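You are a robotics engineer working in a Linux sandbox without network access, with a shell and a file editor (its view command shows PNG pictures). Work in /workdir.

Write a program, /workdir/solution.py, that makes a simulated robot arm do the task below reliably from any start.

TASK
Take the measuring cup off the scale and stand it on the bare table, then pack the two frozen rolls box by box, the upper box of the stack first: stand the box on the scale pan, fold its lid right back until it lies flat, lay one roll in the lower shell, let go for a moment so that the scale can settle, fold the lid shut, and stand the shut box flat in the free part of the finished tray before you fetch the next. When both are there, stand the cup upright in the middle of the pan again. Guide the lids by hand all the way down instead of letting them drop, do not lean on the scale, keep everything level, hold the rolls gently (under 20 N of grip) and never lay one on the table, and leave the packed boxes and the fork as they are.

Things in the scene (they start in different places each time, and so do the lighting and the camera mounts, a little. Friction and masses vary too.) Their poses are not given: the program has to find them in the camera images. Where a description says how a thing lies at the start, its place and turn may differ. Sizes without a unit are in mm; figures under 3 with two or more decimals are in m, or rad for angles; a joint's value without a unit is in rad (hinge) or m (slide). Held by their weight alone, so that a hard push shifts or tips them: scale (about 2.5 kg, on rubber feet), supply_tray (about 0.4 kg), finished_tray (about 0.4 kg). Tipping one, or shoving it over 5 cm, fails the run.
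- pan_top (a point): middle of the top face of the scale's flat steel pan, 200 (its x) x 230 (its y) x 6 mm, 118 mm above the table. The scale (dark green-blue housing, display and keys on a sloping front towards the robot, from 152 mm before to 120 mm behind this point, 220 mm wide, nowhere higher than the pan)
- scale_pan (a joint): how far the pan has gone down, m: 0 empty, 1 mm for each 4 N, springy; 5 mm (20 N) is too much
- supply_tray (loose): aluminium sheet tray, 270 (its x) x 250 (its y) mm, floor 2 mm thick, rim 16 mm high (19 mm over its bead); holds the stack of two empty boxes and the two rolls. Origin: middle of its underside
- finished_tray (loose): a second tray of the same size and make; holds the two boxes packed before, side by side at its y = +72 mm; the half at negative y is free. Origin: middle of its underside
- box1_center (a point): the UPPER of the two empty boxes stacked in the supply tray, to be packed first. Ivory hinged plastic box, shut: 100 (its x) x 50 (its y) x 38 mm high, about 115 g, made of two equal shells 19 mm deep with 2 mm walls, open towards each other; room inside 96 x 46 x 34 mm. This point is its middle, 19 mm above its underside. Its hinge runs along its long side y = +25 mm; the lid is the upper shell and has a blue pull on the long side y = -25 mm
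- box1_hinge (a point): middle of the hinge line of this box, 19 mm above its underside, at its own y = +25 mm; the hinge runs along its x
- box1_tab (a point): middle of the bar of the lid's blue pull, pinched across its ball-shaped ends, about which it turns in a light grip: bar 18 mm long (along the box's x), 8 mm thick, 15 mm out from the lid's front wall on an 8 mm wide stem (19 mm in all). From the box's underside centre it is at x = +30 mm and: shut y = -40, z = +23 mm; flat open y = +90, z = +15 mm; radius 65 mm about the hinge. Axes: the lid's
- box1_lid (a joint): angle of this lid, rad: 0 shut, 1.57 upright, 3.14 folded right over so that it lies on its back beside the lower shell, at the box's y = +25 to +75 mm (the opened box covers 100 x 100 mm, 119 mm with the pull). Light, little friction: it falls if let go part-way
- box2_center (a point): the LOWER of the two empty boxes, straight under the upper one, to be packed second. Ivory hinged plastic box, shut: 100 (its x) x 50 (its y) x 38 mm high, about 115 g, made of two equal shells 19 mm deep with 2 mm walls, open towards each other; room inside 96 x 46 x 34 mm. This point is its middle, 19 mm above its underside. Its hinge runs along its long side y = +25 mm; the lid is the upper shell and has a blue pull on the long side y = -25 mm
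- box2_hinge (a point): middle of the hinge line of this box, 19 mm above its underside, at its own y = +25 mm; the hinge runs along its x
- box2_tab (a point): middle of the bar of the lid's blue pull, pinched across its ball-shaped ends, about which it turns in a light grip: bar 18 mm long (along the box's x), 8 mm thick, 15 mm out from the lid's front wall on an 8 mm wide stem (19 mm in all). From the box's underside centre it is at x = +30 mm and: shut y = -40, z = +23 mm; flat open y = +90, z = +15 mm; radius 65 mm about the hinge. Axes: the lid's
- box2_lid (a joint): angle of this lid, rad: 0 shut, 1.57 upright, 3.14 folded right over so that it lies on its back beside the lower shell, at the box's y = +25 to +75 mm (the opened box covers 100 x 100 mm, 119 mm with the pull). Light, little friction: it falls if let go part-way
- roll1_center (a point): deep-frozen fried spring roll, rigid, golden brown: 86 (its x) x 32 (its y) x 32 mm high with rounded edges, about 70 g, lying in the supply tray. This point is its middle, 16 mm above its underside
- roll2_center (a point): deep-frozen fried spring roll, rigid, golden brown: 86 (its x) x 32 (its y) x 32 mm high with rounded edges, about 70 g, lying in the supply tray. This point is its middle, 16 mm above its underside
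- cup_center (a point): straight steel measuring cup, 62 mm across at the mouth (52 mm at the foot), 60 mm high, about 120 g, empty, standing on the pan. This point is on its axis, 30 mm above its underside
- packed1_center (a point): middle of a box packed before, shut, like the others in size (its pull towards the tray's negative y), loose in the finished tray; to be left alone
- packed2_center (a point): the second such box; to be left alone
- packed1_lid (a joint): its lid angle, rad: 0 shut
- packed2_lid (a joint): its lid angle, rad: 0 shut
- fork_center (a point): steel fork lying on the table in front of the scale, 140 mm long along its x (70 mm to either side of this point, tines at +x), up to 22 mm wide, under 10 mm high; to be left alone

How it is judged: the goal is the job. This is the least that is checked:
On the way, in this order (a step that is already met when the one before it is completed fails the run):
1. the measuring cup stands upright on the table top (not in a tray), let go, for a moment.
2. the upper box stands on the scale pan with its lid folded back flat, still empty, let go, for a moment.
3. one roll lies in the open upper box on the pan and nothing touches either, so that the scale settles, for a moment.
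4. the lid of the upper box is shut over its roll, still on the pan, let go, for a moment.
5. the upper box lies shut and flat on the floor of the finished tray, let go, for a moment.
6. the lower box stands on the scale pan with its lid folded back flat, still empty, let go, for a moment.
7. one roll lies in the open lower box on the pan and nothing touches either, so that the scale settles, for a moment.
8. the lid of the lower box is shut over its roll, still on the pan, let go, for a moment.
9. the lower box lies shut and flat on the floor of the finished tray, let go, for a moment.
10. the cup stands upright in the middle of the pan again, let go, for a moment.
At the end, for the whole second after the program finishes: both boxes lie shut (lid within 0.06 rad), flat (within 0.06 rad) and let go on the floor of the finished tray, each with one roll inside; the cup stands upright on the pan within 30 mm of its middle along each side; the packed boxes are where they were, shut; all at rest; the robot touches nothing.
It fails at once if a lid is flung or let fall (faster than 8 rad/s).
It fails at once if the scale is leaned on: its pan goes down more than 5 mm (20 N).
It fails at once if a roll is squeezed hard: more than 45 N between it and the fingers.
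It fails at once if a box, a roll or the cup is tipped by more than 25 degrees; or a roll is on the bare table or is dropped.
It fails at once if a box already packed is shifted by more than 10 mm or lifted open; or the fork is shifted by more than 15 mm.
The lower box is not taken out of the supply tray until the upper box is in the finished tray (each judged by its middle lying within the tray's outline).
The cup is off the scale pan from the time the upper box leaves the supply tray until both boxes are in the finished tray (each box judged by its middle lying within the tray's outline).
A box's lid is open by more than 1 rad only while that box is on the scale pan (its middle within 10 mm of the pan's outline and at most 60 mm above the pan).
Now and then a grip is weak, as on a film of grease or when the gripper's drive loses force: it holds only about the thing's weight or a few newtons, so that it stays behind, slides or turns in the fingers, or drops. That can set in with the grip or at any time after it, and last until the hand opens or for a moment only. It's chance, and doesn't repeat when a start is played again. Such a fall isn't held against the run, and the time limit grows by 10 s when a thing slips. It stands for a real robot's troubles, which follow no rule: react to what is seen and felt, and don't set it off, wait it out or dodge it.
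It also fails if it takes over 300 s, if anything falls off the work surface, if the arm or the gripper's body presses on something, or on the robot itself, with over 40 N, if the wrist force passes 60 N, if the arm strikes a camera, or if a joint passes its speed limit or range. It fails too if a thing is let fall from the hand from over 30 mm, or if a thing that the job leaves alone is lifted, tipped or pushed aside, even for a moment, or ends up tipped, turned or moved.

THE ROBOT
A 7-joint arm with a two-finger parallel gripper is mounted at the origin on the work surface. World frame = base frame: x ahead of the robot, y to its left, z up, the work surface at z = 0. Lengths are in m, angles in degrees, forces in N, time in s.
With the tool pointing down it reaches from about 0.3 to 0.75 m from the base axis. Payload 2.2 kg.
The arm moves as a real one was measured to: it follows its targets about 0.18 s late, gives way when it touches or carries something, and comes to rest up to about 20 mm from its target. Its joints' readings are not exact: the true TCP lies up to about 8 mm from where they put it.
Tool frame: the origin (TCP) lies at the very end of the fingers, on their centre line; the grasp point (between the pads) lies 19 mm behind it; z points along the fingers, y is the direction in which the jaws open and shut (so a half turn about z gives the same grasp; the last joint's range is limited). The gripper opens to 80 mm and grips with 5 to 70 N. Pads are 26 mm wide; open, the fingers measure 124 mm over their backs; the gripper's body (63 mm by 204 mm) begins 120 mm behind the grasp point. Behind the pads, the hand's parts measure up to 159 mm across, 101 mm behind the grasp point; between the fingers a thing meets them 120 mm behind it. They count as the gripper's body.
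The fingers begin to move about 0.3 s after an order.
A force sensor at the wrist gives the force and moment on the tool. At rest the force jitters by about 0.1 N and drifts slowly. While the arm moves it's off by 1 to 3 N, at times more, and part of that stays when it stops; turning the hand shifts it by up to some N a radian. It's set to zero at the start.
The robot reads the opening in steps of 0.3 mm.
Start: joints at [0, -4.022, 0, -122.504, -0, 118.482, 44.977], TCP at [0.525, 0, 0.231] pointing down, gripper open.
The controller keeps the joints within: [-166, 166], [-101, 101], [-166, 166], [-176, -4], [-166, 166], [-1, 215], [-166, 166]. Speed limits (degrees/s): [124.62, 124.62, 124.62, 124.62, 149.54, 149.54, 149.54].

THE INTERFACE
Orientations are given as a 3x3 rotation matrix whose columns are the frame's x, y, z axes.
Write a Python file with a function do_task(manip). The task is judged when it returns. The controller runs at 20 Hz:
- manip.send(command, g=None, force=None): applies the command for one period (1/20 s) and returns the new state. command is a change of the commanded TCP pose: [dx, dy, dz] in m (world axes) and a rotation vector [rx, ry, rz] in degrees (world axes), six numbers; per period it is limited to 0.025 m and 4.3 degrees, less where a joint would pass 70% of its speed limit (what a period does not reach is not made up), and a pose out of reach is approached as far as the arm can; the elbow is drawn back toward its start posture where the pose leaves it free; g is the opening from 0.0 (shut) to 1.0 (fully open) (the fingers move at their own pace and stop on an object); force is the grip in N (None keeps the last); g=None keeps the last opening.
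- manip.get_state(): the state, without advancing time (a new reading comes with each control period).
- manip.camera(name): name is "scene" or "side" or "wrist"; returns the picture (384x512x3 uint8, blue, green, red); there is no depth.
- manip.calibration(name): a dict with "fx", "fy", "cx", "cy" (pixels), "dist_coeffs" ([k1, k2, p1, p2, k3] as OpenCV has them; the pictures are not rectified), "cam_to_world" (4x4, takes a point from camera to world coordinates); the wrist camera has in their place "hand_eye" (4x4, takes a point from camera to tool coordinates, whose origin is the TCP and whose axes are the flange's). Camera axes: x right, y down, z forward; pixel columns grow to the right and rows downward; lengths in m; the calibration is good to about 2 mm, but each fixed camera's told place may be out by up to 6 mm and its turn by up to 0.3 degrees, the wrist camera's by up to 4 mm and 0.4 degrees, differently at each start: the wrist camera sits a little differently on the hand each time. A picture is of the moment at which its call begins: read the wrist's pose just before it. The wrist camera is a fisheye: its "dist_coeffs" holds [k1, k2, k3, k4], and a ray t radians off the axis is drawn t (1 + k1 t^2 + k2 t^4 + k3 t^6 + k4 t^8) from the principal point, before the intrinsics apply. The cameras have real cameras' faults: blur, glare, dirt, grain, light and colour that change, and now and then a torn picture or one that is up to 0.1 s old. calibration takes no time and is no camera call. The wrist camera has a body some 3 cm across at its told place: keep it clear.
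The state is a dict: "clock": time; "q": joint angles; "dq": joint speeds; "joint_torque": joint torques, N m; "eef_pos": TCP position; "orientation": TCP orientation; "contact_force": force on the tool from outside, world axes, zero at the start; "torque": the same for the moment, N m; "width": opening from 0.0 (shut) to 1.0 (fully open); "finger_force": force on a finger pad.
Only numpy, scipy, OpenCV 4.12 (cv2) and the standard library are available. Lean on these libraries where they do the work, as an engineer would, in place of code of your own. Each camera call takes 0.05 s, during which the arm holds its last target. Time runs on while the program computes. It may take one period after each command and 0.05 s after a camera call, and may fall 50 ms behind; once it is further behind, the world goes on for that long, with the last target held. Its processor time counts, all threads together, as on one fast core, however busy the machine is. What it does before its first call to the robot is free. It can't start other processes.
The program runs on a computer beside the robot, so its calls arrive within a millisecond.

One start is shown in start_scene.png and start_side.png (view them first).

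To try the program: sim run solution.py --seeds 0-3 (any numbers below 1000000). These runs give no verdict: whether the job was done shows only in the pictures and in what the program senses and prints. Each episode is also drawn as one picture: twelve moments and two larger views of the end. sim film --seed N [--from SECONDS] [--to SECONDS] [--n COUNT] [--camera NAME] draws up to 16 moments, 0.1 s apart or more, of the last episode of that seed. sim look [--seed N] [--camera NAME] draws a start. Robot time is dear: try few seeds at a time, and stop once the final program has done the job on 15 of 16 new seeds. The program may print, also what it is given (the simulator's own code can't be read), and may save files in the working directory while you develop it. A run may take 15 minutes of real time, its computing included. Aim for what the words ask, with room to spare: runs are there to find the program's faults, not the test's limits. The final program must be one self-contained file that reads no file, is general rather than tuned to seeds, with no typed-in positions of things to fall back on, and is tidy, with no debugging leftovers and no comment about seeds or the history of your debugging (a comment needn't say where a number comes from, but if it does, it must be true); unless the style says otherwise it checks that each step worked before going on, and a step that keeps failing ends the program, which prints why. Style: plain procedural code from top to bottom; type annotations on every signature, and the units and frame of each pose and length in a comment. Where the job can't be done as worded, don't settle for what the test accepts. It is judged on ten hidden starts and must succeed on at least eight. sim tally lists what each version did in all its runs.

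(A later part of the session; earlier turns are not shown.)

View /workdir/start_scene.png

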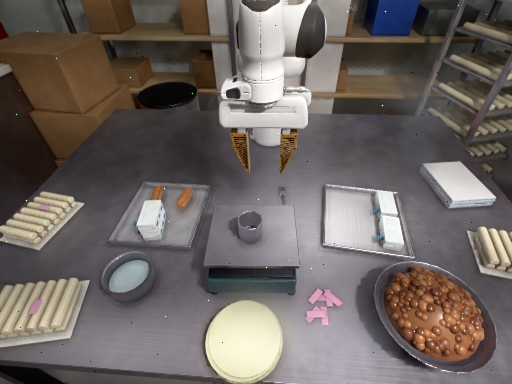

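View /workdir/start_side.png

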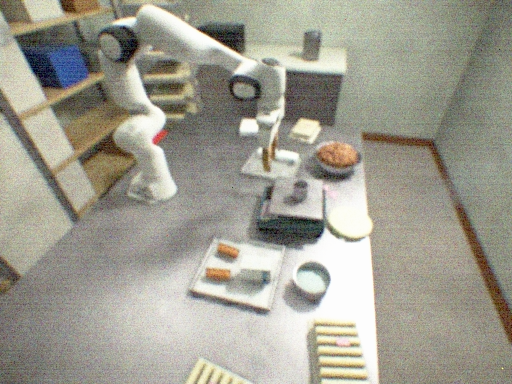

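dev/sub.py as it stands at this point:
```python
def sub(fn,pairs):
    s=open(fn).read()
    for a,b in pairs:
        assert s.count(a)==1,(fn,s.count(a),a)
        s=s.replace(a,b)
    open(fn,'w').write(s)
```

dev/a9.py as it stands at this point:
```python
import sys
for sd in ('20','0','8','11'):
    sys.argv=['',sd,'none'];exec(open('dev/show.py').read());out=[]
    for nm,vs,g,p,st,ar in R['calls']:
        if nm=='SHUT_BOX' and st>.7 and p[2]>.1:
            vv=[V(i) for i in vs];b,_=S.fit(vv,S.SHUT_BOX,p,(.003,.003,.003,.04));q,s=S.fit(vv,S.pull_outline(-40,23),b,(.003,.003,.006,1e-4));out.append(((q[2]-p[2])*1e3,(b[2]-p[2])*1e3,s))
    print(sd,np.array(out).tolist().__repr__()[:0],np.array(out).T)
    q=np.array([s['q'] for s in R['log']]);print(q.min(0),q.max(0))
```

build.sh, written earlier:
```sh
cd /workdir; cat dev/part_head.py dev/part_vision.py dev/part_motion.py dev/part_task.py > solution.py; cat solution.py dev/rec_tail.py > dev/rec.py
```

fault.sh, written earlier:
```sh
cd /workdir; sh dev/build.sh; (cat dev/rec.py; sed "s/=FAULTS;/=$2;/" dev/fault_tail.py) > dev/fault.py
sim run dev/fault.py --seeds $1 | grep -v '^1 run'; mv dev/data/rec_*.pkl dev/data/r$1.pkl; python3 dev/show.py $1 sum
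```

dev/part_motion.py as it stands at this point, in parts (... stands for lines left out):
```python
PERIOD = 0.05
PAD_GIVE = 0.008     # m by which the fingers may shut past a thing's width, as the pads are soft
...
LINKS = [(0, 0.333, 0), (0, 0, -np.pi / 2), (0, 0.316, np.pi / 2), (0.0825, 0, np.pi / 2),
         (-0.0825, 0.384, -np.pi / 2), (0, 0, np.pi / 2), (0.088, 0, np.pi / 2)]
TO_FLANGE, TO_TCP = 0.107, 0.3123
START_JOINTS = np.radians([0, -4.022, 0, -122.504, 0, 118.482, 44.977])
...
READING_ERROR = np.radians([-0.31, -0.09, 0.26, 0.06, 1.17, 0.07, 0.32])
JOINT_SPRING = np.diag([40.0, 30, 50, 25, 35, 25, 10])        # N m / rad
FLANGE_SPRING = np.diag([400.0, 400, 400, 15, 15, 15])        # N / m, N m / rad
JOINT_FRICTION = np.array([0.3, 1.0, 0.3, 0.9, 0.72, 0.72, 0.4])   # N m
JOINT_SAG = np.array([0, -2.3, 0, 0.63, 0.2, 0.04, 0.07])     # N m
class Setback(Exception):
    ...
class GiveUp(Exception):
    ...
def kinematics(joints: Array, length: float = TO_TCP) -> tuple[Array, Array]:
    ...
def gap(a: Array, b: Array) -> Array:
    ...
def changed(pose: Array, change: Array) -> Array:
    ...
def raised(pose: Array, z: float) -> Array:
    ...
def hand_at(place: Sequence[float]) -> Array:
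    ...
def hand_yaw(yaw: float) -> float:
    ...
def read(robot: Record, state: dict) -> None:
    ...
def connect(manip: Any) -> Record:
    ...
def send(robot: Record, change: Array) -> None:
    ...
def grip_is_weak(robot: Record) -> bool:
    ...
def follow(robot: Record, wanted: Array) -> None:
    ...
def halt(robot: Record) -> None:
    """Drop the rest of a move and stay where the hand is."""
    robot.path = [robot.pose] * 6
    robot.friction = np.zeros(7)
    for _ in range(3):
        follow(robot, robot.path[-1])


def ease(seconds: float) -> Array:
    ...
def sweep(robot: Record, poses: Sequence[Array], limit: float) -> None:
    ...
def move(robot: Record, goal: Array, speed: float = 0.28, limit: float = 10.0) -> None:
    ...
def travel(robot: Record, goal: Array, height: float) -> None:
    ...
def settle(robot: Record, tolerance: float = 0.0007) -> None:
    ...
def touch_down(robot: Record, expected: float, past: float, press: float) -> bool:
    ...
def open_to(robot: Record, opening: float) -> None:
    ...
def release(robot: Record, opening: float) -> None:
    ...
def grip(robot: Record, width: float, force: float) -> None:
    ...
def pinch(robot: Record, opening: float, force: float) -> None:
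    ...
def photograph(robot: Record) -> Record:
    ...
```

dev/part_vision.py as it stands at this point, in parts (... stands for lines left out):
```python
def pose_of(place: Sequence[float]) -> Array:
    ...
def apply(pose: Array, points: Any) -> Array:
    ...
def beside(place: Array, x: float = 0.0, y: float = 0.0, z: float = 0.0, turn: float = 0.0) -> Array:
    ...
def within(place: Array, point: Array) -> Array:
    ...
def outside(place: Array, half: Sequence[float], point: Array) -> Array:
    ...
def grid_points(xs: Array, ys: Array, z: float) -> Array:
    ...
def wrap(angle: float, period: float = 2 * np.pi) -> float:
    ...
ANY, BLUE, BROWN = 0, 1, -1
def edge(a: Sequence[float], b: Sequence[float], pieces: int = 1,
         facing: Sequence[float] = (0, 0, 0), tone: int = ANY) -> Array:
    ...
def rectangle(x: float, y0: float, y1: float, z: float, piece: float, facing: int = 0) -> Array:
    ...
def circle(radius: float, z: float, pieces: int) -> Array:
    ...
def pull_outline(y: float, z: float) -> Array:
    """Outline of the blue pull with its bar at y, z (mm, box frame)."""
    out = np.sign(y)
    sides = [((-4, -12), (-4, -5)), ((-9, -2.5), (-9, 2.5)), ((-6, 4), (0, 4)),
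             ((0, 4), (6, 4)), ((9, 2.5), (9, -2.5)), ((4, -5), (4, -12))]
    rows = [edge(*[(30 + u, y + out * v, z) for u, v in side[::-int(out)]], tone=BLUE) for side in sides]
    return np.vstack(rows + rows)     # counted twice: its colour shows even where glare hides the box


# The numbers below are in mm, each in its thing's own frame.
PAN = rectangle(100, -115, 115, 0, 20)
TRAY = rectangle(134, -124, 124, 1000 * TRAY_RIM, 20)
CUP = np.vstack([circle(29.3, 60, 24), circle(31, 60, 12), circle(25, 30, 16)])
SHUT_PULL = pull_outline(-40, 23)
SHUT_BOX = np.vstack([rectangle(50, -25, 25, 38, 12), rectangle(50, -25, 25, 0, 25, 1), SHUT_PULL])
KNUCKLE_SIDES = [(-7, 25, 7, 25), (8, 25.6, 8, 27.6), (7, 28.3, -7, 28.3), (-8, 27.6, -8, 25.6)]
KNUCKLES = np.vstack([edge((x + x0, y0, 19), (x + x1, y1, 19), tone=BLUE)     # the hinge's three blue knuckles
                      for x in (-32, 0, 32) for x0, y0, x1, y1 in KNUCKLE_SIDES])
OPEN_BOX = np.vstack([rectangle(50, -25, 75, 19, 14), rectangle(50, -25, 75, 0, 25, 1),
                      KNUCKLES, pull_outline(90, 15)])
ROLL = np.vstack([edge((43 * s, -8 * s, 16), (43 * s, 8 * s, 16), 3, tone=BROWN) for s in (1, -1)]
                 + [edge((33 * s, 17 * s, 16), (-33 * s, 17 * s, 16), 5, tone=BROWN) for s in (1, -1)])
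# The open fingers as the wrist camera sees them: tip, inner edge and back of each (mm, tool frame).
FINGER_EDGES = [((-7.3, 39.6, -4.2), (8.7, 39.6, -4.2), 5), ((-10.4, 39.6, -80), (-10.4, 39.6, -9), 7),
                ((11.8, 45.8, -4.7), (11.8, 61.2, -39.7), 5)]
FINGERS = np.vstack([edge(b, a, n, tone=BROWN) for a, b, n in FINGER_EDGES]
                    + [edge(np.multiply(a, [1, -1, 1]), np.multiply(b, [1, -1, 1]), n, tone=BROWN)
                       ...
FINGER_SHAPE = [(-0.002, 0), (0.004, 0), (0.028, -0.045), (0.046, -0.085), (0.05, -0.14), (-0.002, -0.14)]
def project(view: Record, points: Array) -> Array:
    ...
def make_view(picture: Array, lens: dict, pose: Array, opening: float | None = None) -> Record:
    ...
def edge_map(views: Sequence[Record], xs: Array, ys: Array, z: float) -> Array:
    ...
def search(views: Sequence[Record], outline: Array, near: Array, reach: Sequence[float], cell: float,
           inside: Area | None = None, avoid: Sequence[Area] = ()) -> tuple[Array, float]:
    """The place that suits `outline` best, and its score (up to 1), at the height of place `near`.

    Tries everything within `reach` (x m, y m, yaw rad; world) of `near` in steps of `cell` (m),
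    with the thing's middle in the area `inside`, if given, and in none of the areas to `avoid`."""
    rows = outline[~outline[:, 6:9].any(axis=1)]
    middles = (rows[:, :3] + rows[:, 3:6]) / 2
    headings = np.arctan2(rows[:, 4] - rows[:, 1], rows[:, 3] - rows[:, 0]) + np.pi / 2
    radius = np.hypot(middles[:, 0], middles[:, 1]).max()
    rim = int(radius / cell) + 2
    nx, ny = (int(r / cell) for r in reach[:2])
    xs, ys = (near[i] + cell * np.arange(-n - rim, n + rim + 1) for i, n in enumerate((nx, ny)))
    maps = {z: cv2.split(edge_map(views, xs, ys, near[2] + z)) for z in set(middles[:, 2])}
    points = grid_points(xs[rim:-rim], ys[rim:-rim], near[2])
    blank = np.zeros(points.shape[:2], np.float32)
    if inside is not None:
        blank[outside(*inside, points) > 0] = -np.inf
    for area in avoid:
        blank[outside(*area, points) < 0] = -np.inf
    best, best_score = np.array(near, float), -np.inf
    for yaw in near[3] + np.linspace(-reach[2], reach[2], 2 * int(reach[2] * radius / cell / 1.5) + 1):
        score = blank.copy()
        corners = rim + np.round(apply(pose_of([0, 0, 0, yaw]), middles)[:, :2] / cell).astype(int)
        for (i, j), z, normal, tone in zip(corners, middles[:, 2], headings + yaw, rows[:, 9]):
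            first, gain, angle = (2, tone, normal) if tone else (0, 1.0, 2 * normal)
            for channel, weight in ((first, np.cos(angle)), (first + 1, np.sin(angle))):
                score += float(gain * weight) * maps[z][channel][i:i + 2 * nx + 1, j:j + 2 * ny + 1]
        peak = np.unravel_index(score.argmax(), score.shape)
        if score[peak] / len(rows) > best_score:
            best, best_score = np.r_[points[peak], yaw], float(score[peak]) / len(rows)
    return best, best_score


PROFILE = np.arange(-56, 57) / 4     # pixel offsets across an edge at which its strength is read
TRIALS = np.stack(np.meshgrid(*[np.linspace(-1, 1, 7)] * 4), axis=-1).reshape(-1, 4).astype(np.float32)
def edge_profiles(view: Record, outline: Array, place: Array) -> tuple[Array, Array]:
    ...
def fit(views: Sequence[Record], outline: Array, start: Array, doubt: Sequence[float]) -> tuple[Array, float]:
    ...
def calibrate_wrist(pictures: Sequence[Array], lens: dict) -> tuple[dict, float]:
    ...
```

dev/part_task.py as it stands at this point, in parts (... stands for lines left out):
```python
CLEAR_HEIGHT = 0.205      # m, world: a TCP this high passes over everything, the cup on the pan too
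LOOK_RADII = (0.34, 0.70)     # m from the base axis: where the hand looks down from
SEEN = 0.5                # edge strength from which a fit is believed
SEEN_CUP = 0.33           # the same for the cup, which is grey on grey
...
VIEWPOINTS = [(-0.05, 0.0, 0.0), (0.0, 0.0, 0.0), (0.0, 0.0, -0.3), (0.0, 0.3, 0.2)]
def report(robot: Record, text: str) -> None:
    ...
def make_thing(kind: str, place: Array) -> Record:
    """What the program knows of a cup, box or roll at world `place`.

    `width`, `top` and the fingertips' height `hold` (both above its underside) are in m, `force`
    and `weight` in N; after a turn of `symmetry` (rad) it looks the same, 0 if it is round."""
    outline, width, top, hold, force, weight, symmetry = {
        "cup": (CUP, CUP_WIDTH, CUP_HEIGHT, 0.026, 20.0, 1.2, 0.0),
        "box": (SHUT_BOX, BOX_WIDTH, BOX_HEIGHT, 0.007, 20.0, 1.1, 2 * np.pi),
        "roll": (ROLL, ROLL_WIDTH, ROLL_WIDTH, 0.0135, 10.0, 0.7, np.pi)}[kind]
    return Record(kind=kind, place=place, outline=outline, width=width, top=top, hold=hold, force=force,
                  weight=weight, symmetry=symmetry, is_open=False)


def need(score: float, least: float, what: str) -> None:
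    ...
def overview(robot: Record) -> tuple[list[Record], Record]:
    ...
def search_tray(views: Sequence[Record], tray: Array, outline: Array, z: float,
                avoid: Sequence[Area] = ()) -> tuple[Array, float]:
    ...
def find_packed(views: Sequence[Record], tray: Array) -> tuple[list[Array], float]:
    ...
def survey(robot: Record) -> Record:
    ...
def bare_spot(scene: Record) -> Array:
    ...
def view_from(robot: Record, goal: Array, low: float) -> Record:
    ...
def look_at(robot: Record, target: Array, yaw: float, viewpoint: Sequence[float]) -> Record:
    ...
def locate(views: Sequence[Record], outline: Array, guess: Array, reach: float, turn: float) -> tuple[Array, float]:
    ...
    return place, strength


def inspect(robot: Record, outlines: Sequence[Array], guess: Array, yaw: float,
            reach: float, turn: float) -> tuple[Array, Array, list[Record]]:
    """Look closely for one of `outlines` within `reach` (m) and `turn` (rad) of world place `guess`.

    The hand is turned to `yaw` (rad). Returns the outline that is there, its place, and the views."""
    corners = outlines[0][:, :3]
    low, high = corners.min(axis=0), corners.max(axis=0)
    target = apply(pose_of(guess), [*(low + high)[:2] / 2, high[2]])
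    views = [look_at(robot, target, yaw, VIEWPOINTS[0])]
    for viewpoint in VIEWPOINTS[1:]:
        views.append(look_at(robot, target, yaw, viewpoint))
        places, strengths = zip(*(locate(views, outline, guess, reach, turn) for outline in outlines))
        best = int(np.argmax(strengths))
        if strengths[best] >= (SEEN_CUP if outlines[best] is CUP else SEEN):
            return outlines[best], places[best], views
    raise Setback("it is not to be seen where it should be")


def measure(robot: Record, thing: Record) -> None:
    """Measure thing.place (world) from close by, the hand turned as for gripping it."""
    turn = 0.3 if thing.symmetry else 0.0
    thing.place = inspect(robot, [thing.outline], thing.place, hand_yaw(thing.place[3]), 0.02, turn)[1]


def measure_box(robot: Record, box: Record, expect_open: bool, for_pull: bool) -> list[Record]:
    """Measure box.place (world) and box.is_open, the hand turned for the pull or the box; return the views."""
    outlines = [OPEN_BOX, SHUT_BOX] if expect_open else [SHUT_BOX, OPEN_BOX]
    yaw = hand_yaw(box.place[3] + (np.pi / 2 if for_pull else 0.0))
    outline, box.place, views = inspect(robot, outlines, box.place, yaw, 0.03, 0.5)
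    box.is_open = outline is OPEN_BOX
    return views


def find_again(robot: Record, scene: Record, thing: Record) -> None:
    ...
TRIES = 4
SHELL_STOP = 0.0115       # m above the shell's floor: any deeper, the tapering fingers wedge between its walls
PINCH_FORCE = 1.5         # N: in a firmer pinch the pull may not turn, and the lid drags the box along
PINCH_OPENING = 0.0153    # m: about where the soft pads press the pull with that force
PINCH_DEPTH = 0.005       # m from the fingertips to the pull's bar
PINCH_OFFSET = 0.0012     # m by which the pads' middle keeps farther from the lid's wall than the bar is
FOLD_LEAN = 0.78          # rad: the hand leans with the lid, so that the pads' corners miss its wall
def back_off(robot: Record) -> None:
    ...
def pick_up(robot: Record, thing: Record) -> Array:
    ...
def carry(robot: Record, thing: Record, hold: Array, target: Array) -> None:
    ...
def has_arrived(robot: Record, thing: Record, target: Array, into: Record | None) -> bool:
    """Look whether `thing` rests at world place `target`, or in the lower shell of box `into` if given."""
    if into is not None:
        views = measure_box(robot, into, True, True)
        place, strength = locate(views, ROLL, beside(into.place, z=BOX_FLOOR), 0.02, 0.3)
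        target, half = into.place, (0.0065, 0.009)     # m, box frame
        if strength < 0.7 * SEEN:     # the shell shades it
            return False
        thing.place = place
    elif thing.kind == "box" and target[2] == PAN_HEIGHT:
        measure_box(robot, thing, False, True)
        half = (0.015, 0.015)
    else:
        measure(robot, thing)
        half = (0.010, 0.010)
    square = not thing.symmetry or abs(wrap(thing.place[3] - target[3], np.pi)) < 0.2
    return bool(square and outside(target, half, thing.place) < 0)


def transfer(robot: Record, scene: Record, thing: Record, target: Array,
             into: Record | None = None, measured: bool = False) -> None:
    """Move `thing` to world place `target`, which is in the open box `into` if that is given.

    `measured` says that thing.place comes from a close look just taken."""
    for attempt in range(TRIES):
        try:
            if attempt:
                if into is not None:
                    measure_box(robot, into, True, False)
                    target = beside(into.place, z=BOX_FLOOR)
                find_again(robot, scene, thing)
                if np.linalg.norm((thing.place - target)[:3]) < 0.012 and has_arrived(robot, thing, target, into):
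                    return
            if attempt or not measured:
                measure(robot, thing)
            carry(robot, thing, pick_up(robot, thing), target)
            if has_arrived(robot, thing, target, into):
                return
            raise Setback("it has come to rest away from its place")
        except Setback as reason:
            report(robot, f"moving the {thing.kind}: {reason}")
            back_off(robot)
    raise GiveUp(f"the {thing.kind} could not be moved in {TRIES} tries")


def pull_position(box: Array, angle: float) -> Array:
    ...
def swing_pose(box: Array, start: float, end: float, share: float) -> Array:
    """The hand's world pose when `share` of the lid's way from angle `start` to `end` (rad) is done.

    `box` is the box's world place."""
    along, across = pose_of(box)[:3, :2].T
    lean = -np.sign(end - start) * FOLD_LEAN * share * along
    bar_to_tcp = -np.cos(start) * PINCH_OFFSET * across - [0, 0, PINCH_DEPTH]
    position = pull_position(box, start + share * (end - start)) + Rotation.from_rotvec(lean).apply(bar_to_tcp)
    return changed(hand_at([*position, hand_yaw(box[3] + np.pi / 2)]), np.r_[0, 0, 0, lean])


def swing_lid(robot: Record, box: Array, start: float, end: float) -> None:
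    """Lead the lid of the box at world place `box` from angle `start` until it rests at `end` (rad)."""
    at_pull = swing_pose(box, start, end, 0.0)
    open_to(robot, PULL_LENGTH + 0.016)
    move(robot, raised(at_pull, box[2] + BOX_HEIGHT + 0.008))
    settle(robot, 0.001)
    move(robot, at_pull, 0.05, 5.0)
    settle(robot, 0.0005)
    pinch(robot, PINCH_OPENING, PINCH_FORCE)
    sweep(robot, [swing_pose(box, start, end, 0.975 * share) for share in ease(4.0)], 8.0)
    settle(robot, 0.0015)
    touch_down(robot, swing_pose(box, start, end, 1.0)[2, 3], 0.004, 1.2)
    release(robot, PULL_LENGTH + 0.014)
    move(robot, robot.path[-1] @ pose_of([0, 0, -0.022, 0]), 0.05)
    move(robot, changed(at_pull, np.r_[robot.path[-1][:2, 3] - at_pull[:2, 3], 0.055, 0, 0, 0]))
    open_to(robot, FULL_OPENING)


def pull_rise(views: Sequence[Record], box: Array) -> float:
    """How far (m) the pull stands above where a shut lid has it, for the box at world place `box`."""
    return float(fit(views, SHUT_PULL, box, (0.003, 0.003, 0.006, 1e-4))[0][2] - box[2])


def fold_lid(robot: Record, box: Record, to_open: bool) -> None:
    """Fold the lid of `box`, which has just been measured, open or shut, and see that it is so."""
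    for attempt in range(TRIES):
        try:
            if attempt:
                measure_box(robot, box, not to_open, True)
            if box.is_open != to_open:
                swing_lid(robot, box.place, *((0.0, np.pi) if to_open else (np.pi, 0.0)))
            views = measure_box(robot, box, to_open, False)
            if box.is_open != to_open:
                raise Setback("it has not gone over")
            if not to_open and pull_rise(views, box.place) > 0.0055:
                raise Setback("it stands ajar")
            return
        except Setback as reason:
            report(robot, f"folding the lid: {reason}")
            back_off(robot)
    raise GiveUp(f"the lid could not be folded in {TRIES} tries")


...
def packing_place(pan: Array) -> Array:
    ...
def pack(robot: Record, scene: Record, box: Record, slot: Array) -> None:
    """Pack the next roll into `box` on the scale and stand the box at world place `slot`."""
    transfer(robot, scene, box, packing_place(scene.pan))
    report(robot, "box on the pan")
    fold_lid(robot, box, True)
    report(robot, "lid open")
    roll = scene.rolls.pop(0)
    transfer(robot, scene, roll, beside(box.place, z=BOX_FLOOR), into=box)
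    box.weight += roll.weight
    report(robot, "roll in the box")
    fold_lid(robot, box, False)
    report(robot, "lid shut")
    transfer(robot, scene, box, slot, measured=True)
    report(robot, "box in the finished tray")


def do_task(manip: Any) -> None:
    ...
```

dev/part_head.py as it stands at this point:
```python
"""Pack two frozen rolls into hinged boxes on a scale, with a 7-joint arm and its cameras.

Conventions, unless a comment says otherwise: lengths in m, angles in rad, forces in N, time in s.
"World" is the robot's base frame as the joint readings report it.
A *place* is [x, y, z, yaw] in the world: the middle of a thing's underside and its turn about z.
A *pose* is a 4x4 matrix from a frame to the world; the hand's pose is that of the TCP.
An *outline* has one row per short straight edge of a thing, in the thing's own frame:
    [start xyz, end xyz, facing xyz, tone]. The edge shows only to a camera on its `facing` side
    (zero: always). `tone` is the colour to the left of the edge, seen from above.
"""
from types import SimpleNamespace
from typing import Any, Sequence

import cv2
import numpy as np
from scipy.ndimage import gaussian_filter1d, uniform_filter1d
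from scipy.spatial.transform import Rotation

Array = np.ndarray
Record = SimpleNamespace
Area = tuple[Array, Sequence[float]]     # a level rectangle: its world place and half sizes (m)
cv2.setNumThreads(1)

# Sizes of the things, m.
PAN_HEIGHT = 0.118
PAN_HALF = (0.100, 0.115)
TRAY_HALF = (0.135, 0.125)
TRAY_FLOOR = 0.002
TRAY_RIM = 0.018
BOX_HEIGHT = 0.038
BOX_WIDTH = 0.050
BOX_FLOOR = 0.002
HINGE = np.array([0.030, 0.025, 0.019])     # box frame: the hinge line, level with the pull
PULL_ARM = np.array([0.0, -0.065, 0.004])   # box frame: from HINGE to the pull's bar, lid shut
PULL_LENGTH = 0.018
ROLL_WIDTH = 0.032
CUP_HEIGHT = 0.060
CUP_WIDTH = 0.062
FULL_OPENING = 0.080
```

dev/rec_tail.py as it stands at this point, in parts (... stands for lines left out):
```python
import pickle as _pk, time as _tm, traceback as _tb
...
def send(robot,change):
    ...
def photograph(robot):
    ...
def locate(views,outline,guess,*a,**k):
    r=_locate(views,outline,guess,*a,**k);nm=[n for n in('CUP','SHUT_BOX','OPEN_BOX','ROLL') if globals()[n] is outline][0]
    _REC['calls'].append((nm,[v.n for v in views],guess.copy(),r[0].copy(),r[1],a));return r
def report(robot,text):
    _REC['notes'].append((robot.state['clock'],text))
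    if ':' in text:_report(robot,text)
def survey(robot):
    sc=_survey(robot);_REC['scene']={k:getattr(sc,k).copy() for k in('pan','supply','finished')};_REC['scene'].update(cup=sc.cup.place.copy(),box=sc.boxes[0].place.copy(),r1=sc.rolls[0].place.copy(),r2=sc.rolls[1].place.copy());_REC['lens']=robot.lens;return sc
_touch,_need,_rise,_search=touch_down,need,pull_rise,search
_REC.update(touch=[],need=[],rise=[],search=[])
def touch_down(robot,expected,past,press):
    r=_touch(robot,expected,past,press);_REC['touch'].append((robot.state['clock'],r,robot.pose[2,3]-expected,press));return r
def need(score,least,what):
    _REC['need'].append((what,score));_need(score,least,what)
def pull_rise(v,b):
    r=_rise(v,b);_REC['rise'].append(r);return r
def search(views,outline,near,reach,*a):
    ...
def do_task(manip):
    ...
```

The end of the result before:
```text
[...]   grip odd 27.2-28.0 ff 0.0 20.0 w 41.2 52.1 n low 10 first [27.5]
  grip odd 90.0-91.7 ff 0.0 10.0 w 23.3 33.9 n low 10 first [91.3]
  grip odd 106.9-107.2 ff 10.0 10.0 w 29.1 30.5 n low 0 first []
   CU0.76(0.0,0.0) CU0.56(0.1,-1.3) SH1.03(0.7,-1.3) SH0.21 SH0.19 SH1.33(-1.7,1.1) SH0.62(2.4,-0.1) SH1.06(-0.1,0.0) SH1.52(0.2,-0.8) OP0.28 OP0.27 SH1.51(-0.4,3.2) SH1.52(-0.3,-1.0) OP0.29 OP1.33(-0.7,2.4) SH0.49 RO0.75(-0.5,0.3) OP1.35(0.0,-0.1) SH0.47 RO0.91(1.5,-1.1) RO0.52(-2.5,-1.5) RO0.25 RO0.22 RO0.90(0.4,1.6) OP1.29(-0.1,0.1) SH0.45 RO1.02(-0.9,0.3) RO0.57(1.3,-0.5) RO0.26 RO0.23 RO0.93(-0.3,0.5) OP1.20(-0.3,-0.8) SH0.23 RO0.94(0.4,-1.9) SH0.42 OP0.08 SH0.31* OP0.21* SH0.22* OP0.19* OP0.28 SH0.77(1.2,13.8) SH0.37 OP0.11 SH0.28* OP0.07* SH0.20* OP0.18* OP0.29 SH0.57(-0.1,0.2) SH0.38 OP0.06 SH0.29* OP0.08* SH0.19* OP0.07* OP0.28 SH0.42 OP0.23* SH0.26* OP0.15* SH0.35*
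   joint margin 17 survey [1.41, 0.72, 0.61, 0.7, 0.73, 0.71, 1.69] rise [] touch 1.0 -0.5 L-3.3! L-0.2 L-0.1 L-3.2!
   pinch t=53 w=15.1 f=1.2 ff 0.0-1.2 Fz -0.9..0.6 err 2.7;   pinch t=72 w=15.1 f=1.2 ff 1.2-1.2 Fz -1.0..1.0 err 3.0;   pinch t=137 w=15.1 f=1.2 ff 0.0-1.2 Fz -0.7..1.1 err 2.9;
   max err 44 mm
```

```bash
cd /workdir; python3 dev/show.py 1 plot 100 110; cp dev/a.png dev/a1.png; python3 dev/show.py 1 plot 134 150; python3 -c "
import cv2,numpy as np;cv2.imwrite('dev/a.png',np.vstack([cv2.imread('dev/a1.png'),cv2.imread('dev/a.png')]))"; python3 dev/show.py 1 views 96 160;  cp $(sim film --seed 1 --from 138.6 --to 144.1 --n 12 --camera wrist | awk '{print $2}') dev/b.png
```

View /workdir/dev/a.png

View /workdir/dev/c.png

View /workdir/dev/b.png

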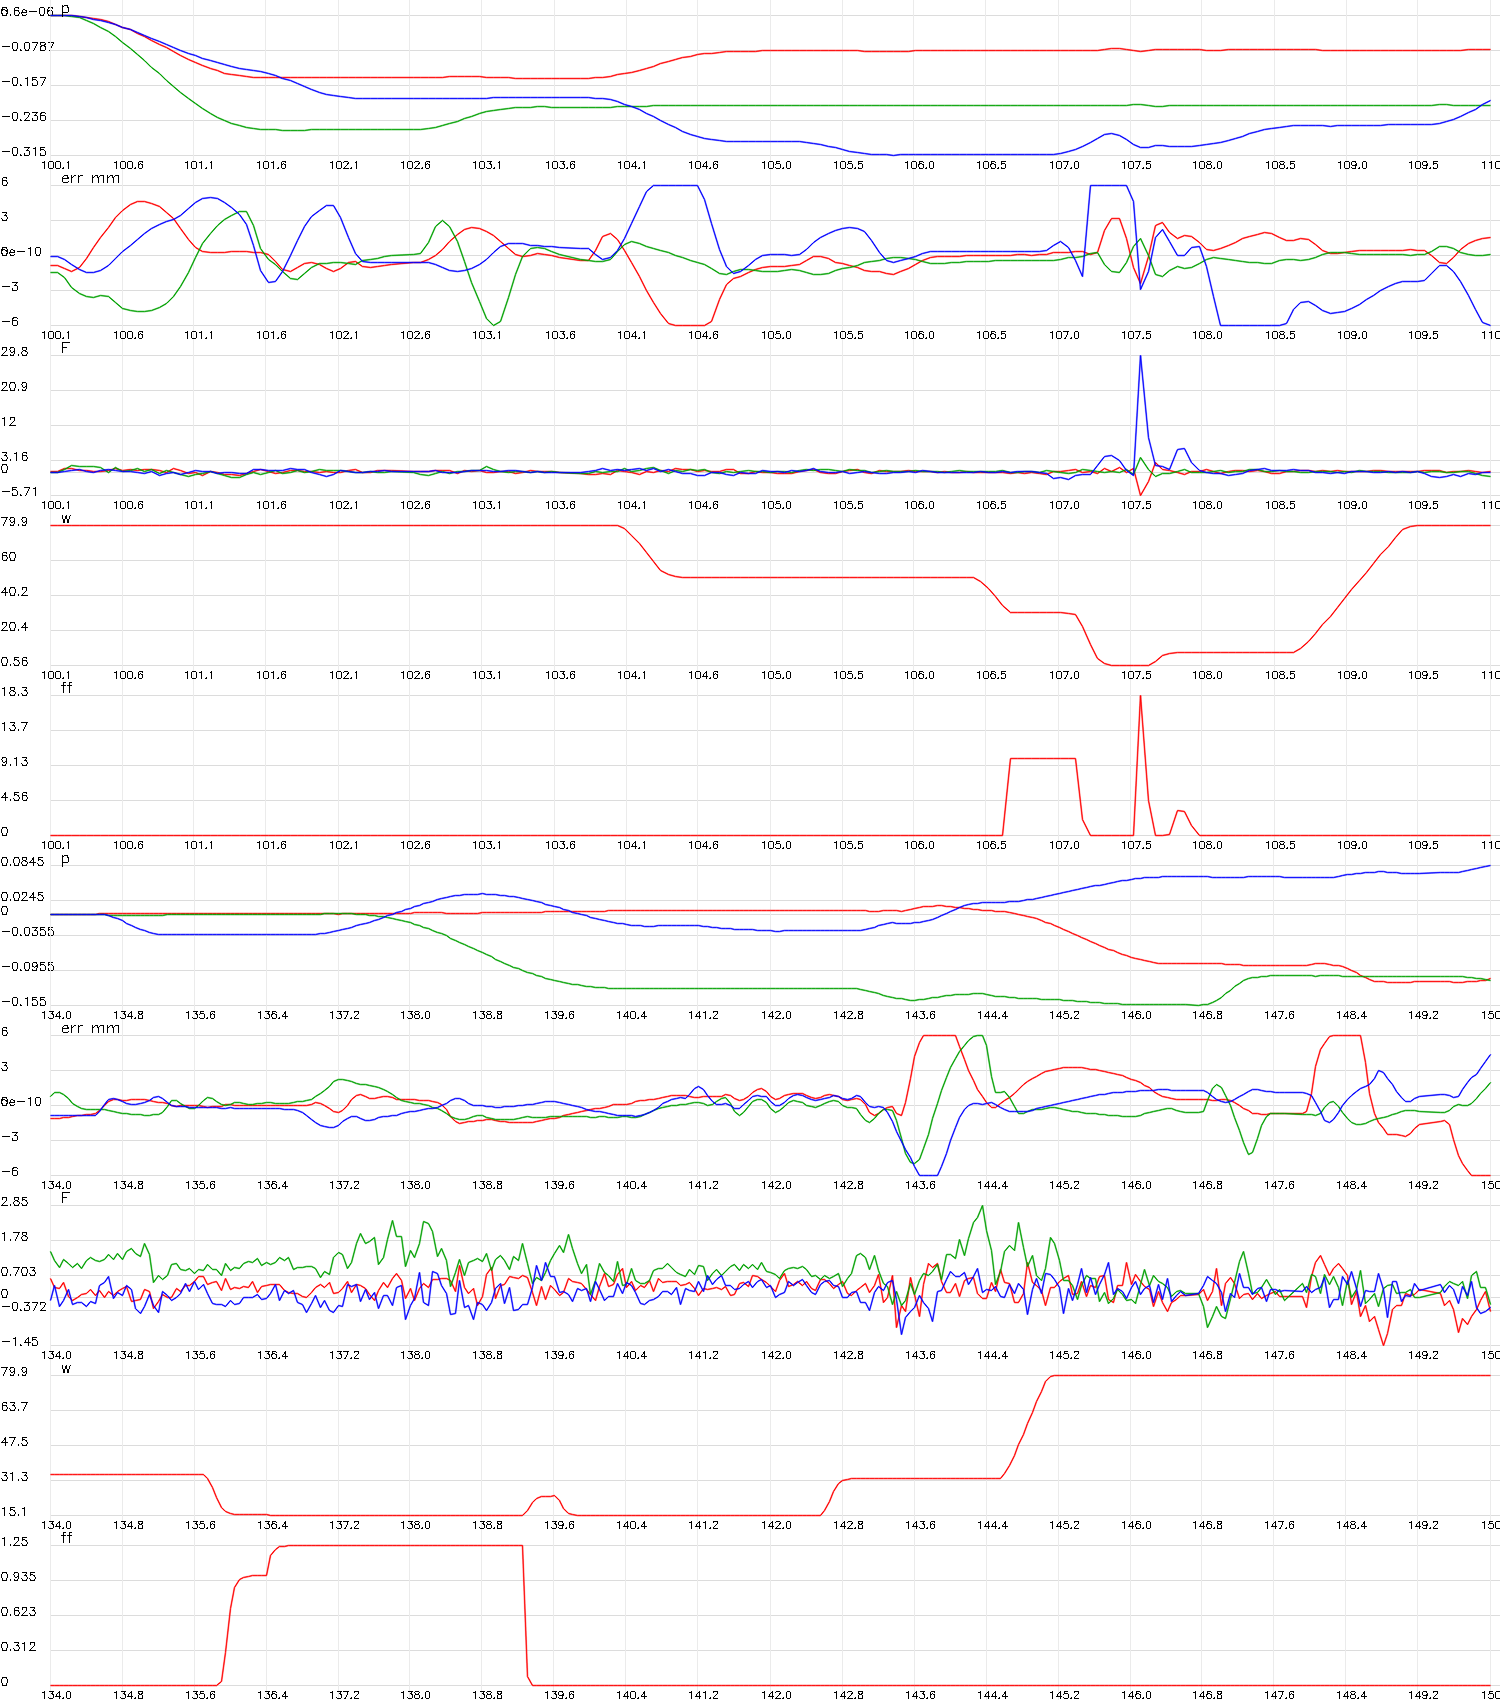

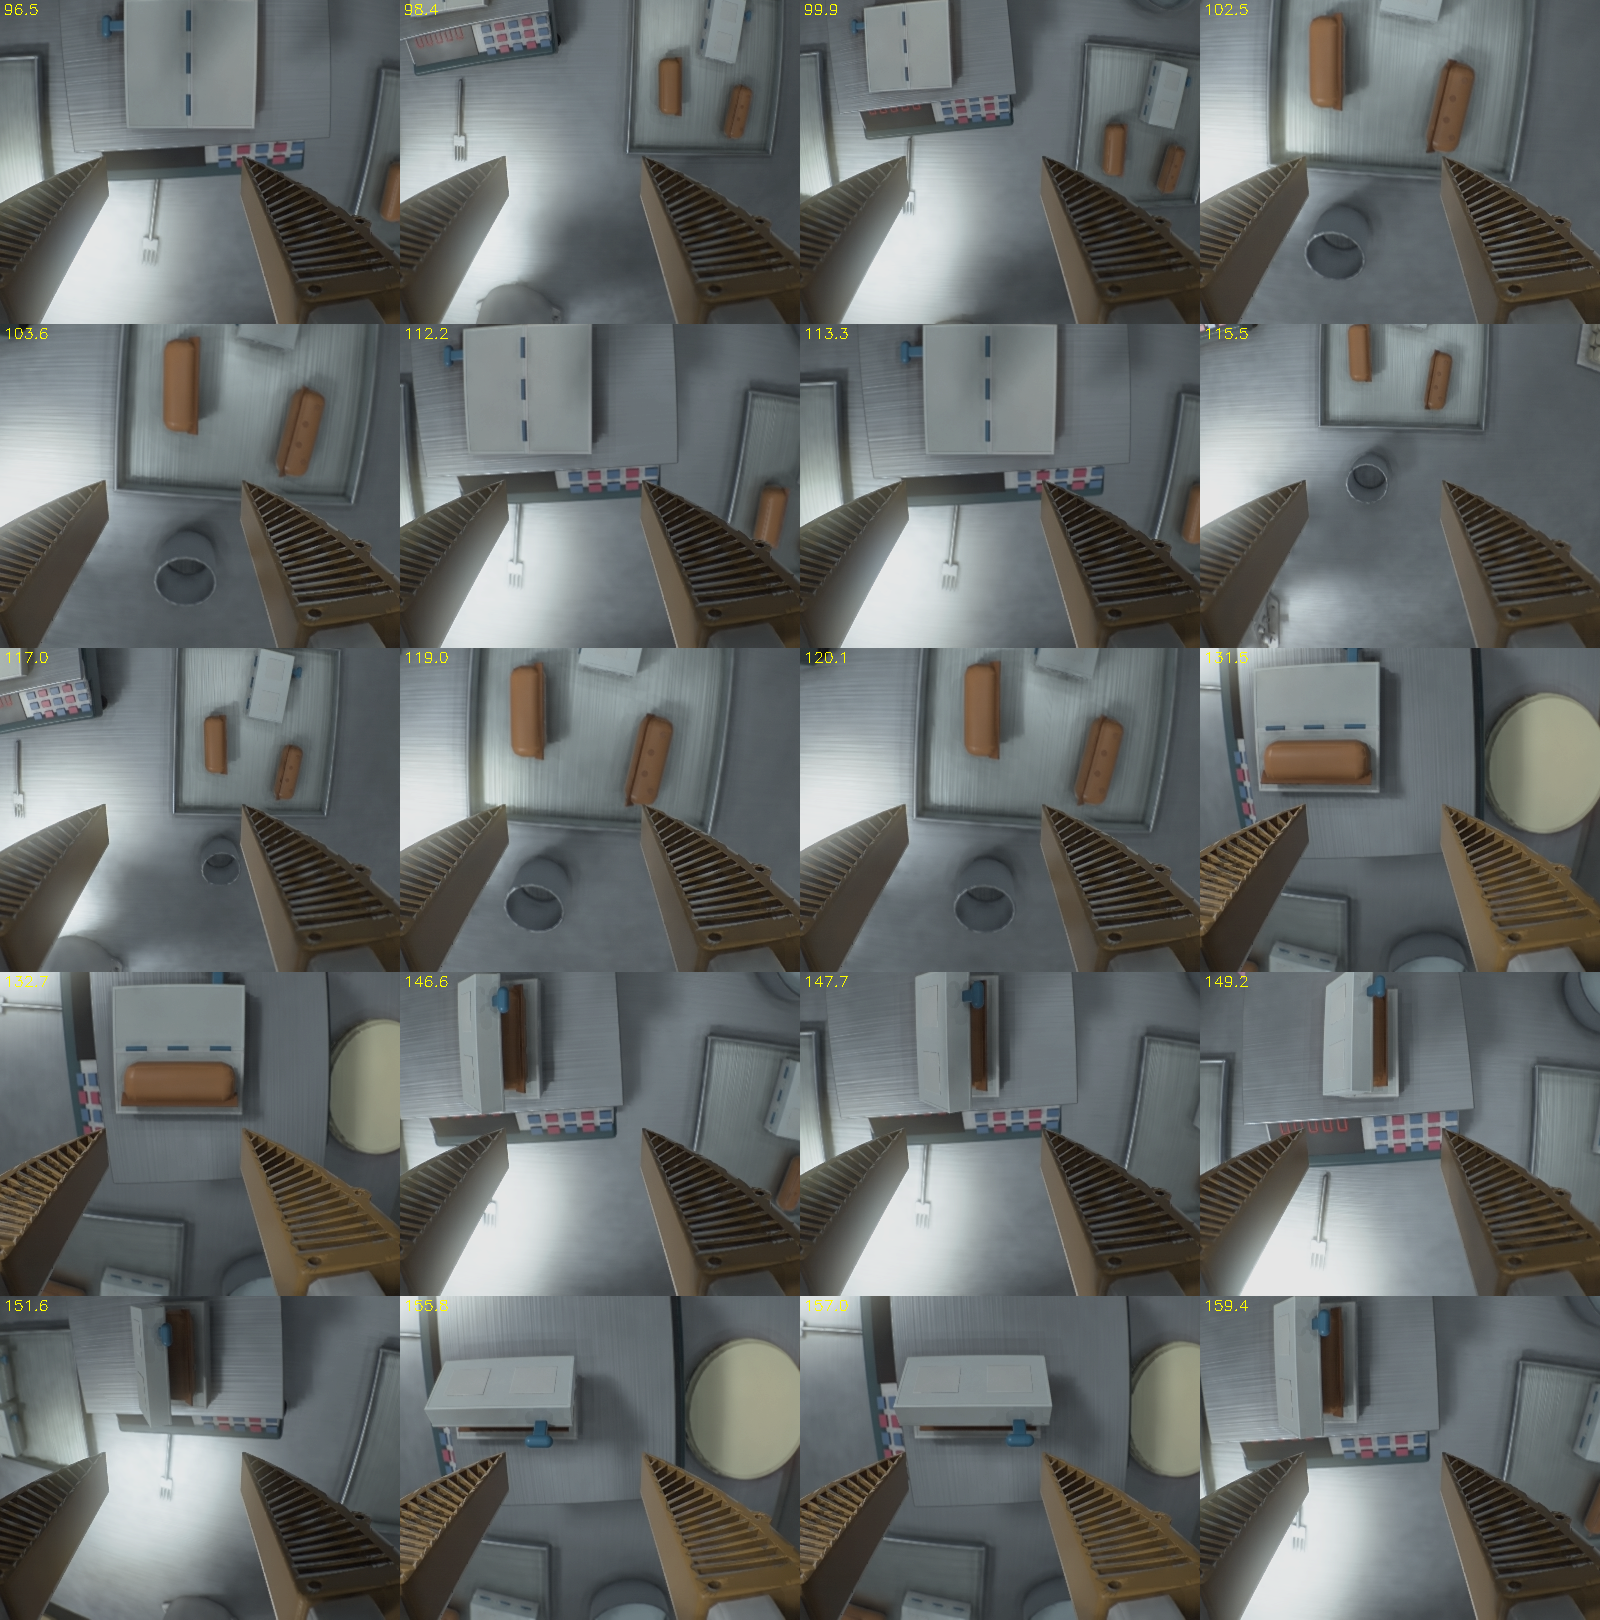

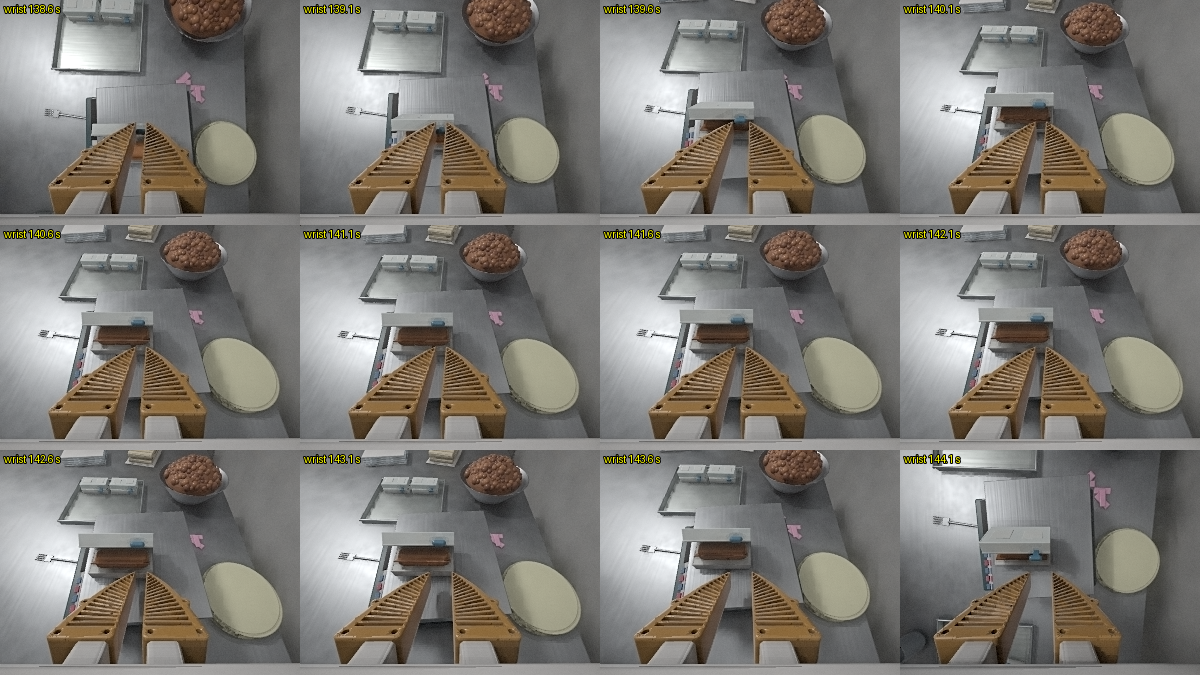

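```bash
cd /workdir; PYTHONPATH=dev python3 - <<'E'
from sub import sub
sub('dev/part_motion.py',[
('''    """Drop the rest of a move and stay where the hand is."""
    robot.path = [robot.pose] * 6
    robot.friction = np.zeros(7)
    for _ in range(3):
        follow(robot, robot.path[-1])
''','''    """Drop the rest of a move: let the hand run out, though not downwards, and keep it there."""
    run_out = robot.twist * 0.25
    run_out[2] = max(run_out[2], 0.0)
    robot.path = [changed(robot.pose, run_out)] * 6
    robot.friction = np.zeros(7)
    for _ in range(6):
        follow(robot, robot.path[-1])
'''),])
sub('dev/part_vision.py',[
("PAN = rectangle(100","PAN = rectangle(100"),
("\n\n# The numbers below are in mm",'''

def ajar_outline(angle: float) -> Array:
    """Outline of a box whose lid stands open by `angle` (rad), short of upright."""
    lid = np.vstack([rectangle(50, -25, 25, 38, 12), edge((-50, -25, 19), (50, -25, 19), 8), pull_outline(-40, 23)])
    turn = Rotation.from_rotvec([-angle, 0, 0])
    lid[:, :6] = (HINGE + turn.apply(lid[:, :6].reshape(-1, 3) - HINGE)).reshape(-1, 6)
    return np.vstack([lid, edge((-50, -25, 19), (50, -25, 19), 8)])


# The numbers below are in mm'''),
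("    middles = (rows[:, :3] + rows[:, 3:6]) / 2\n","    middles = (rows[:, :3] + rows[:, 3:6]) / 2\n    levels = np.round(middles[:, 2] / 0.001) * 0.001\n"),
("for z in set(middles[:, 2])}","for z in set(levels)}"),("zip(corners, middles[:, 2],","zip(corners, levels,"),
("ROLL = np.vstack(","""# Outlines by the lid's angle (rad): shut, flat open, and around its balance, where friction can hold it.
BOXES = {0.0: SHUT_BOX, np.pi: OPEN_BOX} | {angle: ajar_outline(angle) for angle in np.arange(0.6, 1.55, 0.07)}
ROLL = np.vstack("""),
])
sub('dev/part_task.py',[
("symmetry=symmetry, is_open=False)","symmetry=symmetry, lid=SHUT)"),
("after a turn of `symmetry` (rad) it looks the same, 0 if it is round.","after a turn of `symmetry` (rad) it looks the same, 0 if it is round;\n    `lid` is a box's lid angle (rad)."),
("-> tuple[Array, Array, list[Record]]:","-> tuple[int, Array, list[Record]]:"),
("Returns the outline that is there, its place","Returns which outline is there, its place"),
("return outlines[best], places[best], views","return best, places[best], views"),
('''def measure_box(robot: Record, box: Record, expect_open: bool, for_pull: bool) -> list[Record]:
    """Measure box.place (world) and box.is_open, the hand turned for the pull or the box; return the views."""
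    outlines = [OPEN_BOX, SHUT_BOX] if expect_open else [SHUT_BOX, OPEN_BOX]
''','''def measure_box(robot: Record, box: Record, angles: Sequence[float], for_pull: bool) -> list[Record]:
    """Measure box.place (world) and which of `angles` (rad, likeliest first) box.lid has; return the views.

    The hand is turned as for pinching the pull, or else as for gripping the box."""
'''),
('''    outline, box.place, views = inspect(robot, outlines, box.place, yaw, 0.03, 0.5)
    box.is_open = outline is OPEN_BOX
''','''    best, box.place, views = inspect(robot, [BOXES[angle] for angle in angles], box.place, yaw, 0.03, 0.5)
    box.lid = angles[best]
'''),
("views = measure_box(robot, into, True, True)","views = measure_box(robot, into, (FLAT, SHUT), True)"),
("measure_box(robot, thing, False, True)","measure_box(robot, thing, (SHUT, FLAT), True)"),
("measure_box(robot, into, True, False)","measure_box(robot, into, (FLAT,), False)"),
("raised(at_pull, box[2] + BOX_HEIGHT + 0.008)","raised(at_pull, max(box[2] + BOX_HEIGHT + 0.008, at_pull[2, 3] + 0.02))"),
("changed(at_pull, np.r_[robot.path[-1][:2, 3] - at_pull[:2, 3], 0.055, 0, 0, 0])","hand_at([*robot.path[-1][:2, 3], box[2] + 0.07, hand_yaw(box[3] + np.pi / 2)])"),
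('''def fold_lid(robot: Record, box: Record, to_open: bool) -> None:
    """Fold the lid of `box`, which has just been measured, open or shut, and see that it is so."""''','''def fold_lid(robot: Record, box: Record, goal: float) -> None:
    """Fold the lid of `box`, which has just been measured, to `goal` (SHUT or FLAT), and see that it is so."""'''),
("measure_box(robot, box, not to_open, True)","measure_box(robot, box, sorted(BOXES, key=lambda angle: abs(angle - np.pi / 2)), True)"),
('''            if box.is_open != to_open:
                swing_lid(robot, box.place, *((0.0, np.pi) if to_open else (np.pi, 0.0)))
            views = measure_box(robot, box, to_open, False)
            if box.is_open != to_open:''','''            if box.lid != goal:
                swing_lid(robot, box.place, box.lid, goal)
            views = measure_box(robot, box, (goal, FLAT - goal), False)
            if box.lid != goal:'''),
("if not to_open and pull_rise","if goal == SHUT and pull_rise"),
("fold_lid(robot, box, True)","fold_lid(robot, box, FLAT)"),("fold_lid(robot, box, False)","fold_lid(robot, box, SHUT)"),
("    bar_to_tcp = -np.cos(start) * PINCH_OFFSET * across","    bar_to_tcp = -np.sign(end - start) * PINCH_OFFSET * across"),
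])
sub('dev/part_vision.py',[("{0.0: SHUT_BOX, np.pi: OPEN_BOX}","{SHUT: SHUT_BOX, FLAT: OPEN_BOX}")])
sub('dev/part_head.py',[("PULL_LENGTH =","SHUT, FLAT = 0.0, np.pi                     # rad: the lid's two resting angles\nPULL_LENGTH =")])
sub('dev/rec_tail.py',[("if globals()[n] is outline][0]","if globals()[n] is outline];nm=nm[0] if nm else 'AJAR'")])
E
sh dev/build.sh; cat > dev/a9.py <<'E'
import sys,time
sys.argv=['','1','none'];exec(open('dev/show.py').read());np.set_printoptions(precision=2)
g=[c for c in R['calls'] if c[0]=='OPEN_BOX' and c[4]>1][-1][3]
for t0,t1 in((155,158),(146,148),(131,133),(66,69)):
    vv=[V(i) for i,v in enumerate(R['views']) if t0<v['t']<t1];t=time.time()
    r=[(a,*S.locate(vv,o,g,.03,.5)) for a,o in S.BOXES.items()];a,p,st=max(r,key=lambda x:x[2]);print(len(vv),np.array([x[2] for x in r]),a,S.within(g,p)*1e3,time.time()-t)
E
OMP_NUM_THREADS=1 python3 dev/a9.py
```

```text
2 [0.77 0.29 0.37 0.51 0.5  0.62 1.01 0.99 0.58 0.63 0.58 0.44 0.39 0.43 0.32 0.11] 0.8799999999999998 [-2.24 -0.17  0.  ] 1.3566763401031494
2 [0.42 0.08 0.28 0.45 0.57 0.68 0.81 0.82 0.3  0.28 0.2  0.39 0.51 0.1  0.19 0.23] 0.9499999999999997 [-1.76 -0.88  0.  ] 1.348139762878418
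2 [0.45 1.2  0.38 0.27 0.35 0.25 0.18 0.26 0.25 0.27 0.24 0.27 0.21 0.26 0.25 0.31] 3.141592653589793 [ 0.14 -0.07  0.  ] 1.3314666748046875
2 [1.52 0.28 0.52 0.72 0.7  0.6  0.39 0.21 0.28 0.35 0.41 0.36 0.35 0.34 0.38 0.44] 0.0 [ 1.04 -1.51  0.  ] 1.3294053077697754
```

```bash
cd /workdir; PYTHONPATH=dev python3 - <<'E'
from sub import sub
s=open('dev/part_task.py').read()
a=s.index("def pull_rise");b=s.index("def fold_lid")
s=s[:a]+'''def pull_is_down(views: Sequence[Record], box: Array) -> bool:
    """Whether the pull shows at the height at which a shut lid has it, for the box at world place `box`."""
    place, strength = fit(views, SHUT_PULL, box, (0.003, 0.003, 0.006, 1e-4))
    return bool(strength > 0.3 and place[2] - box[2] < 0.0055)


'''+s[b:]
s=s.replace("pull_rise(views, box.place) > 0.0055","not pull_is_down(views, box.place)")
open('dev/part_task.py','w').write(s)
sub('dev/rec_tail.py',[("touch_down,need,pull_rise,search","touch_down,need,pull_is_down,search"),("def pull_rise(v,b):\n    r=_rise(v,b);_REC['rise'].append(r);return r","def pull_is_down(v,b):\n    p,s=fit(v,SHUT_PULL,b,(.003,.003,.006,1e-4));_REC['rise']+=[p[2]-b[2],s/1e3];return _rise(v,b)")])
E
sh dev/fault.sh 5 "{3:2.3,'p2':2.4,5:0.0}"
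```

```text
seed 5: ran (235.48 s, 2.88 s of it while the program computed)
  peaks (forces smoothed over 0.04 s; joint_speed as a share of its limit): {'wrist_N': 3.06, 'joint_speed': 0.52}
  printed:
       inject at 58.4 [0.593 0.102 0.177]
      59.2 s  moving the roll: it slipped out of the fingers
          candidate [0.501, 0.222, 0.002, 1.47] 0.3
          candidate [0.791, 0.18, 0.002, -0.952] 0.2
          candidate [0.602, 0.093, 0.118, 0.178] 0.88
          candidate [0.615, 0.096, 0.118, 0.239] 0.47
       inject at 77.4 [0.628 0.113 0.196]
      90.1 s  folding the lid: it is not to be seen where it should be
       inject at 131.3 [0.521 0.417 0.008]
     132.1 s  moving the box: it slipped out of the fingers
          candidate [0.519, 0.417, 0.002, -0.145] 1.39
          candidate [0.401, 0.504, 0.002, 3.04] 0.48
          candidate [0.666, 0.229, 0.118, 3.073] 0.37
          candidate [0.536, 0.219, 0.118, 1.521] 0.25
     234.0 s  cup back on the pan: done
seed 5 drawn, picture: /workdir/pics/film_23_5.png
  grip odd 56.1-59.2 ff 0.0 10.0 w 23.3 33.9 n low 10 first [58.7]
  grip odd 131.3-132.1 ff 0.0 20.0 w 41.2 52.1 n low 10 first [131.6]
   CU0.81(-2.0,0.6) CU0.89(0.4,0.3) SH1.22(-1.3,0.4) SH1.76(0.9,0.1) OP0.15 OP1.37(-0.7,2.3) SH0.51(2.4,1.7) RO0.84(0.9,0.5) OP1.19(0.0,-0.3) RO0.30 RO0.20 RO0.88(2.1,0.4) RO0.47 OP1.28(0.3,-0.3) SH0.19 RO0.84(-2.3,-5.8) SH0.18 OP0.22 SH0.36* OP0.25* SH0.33* OP0.18* AJ0.12 AJ0.22 AJ0.49 AJ0.53(-1.7,-26.3) AJ0.53(-1.7,-22.6) AJ0.51(-1.6,-18.8) AJ0.61(-1.6,-14.9) AJ0.66(-1.6,-10.9) AJ0.66(-1.2,-2.7) AJ1.20(-1.5,-2.9) AJ1.41(-1.4,-0.8) AJ1.02(-1.4,2.6) AJ0.84(-1.4,5.9) AJ0.61(-1.3,8.5) SH0.79(-0.3,13.1) OP0.08 SH1.48(0.4,-1.2) OP0.10 SH1.22(1.0,-0.5) SH1.19(-1.2,-0.1) SH1.39(1.3,0.7) SH0.48 SH0.37 SH0.25 SH1.21(-0.4,-0.0) SH1.73(1.0,-0.2) OP0.15 OP1.35(-0.5,2.4) SH0.54(-2.9,1.9) RO0.83(1.4,3.9) OP1.35(0.4,-0.4) SH0.28 RO0.92(-0.3,-0.8) SH1.46(-0.1,0.0) OP0.22 SH1.19(0.8,-0.4) CU0.88(-0.2,-0.1) CU0.81(0.6,0.7)
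   joint margin 9 survey [1.32, 0.72, 0.63, 0.75, 0.74, 0.77, 1.52] rise [0.3 1.  1.  1. ] touch -0.6 -0.5 L-1.0 L-3.4! L-2.8 0.0 -0.5 L-0.8 L-0.2 L-1.3 -0.4 0.8
   pinch t=39 w=15.4 f=1.2 ff 1.2-1.3 Fz -1.0..1.2 err 3.3;   pinch t=75 w=15.1 f=1.2 ff 0.0-1.2 Fz -1.6..0.4 err 2.9;   pinch t=100 w=15.1 f=1.2 ff 1.2-1.2 Fz -0.9..0.6 err 2.5;   pinch t=159 w=15.1 f=1.2 ff 1.2-1.2 Fz -0.8..1.2 err 3.3;   pinch t=190 w=15.1 f=1.2 ff 1.2-1.2 Fz -1.5..0.5 err 2.6;
   max err 34 mm
```

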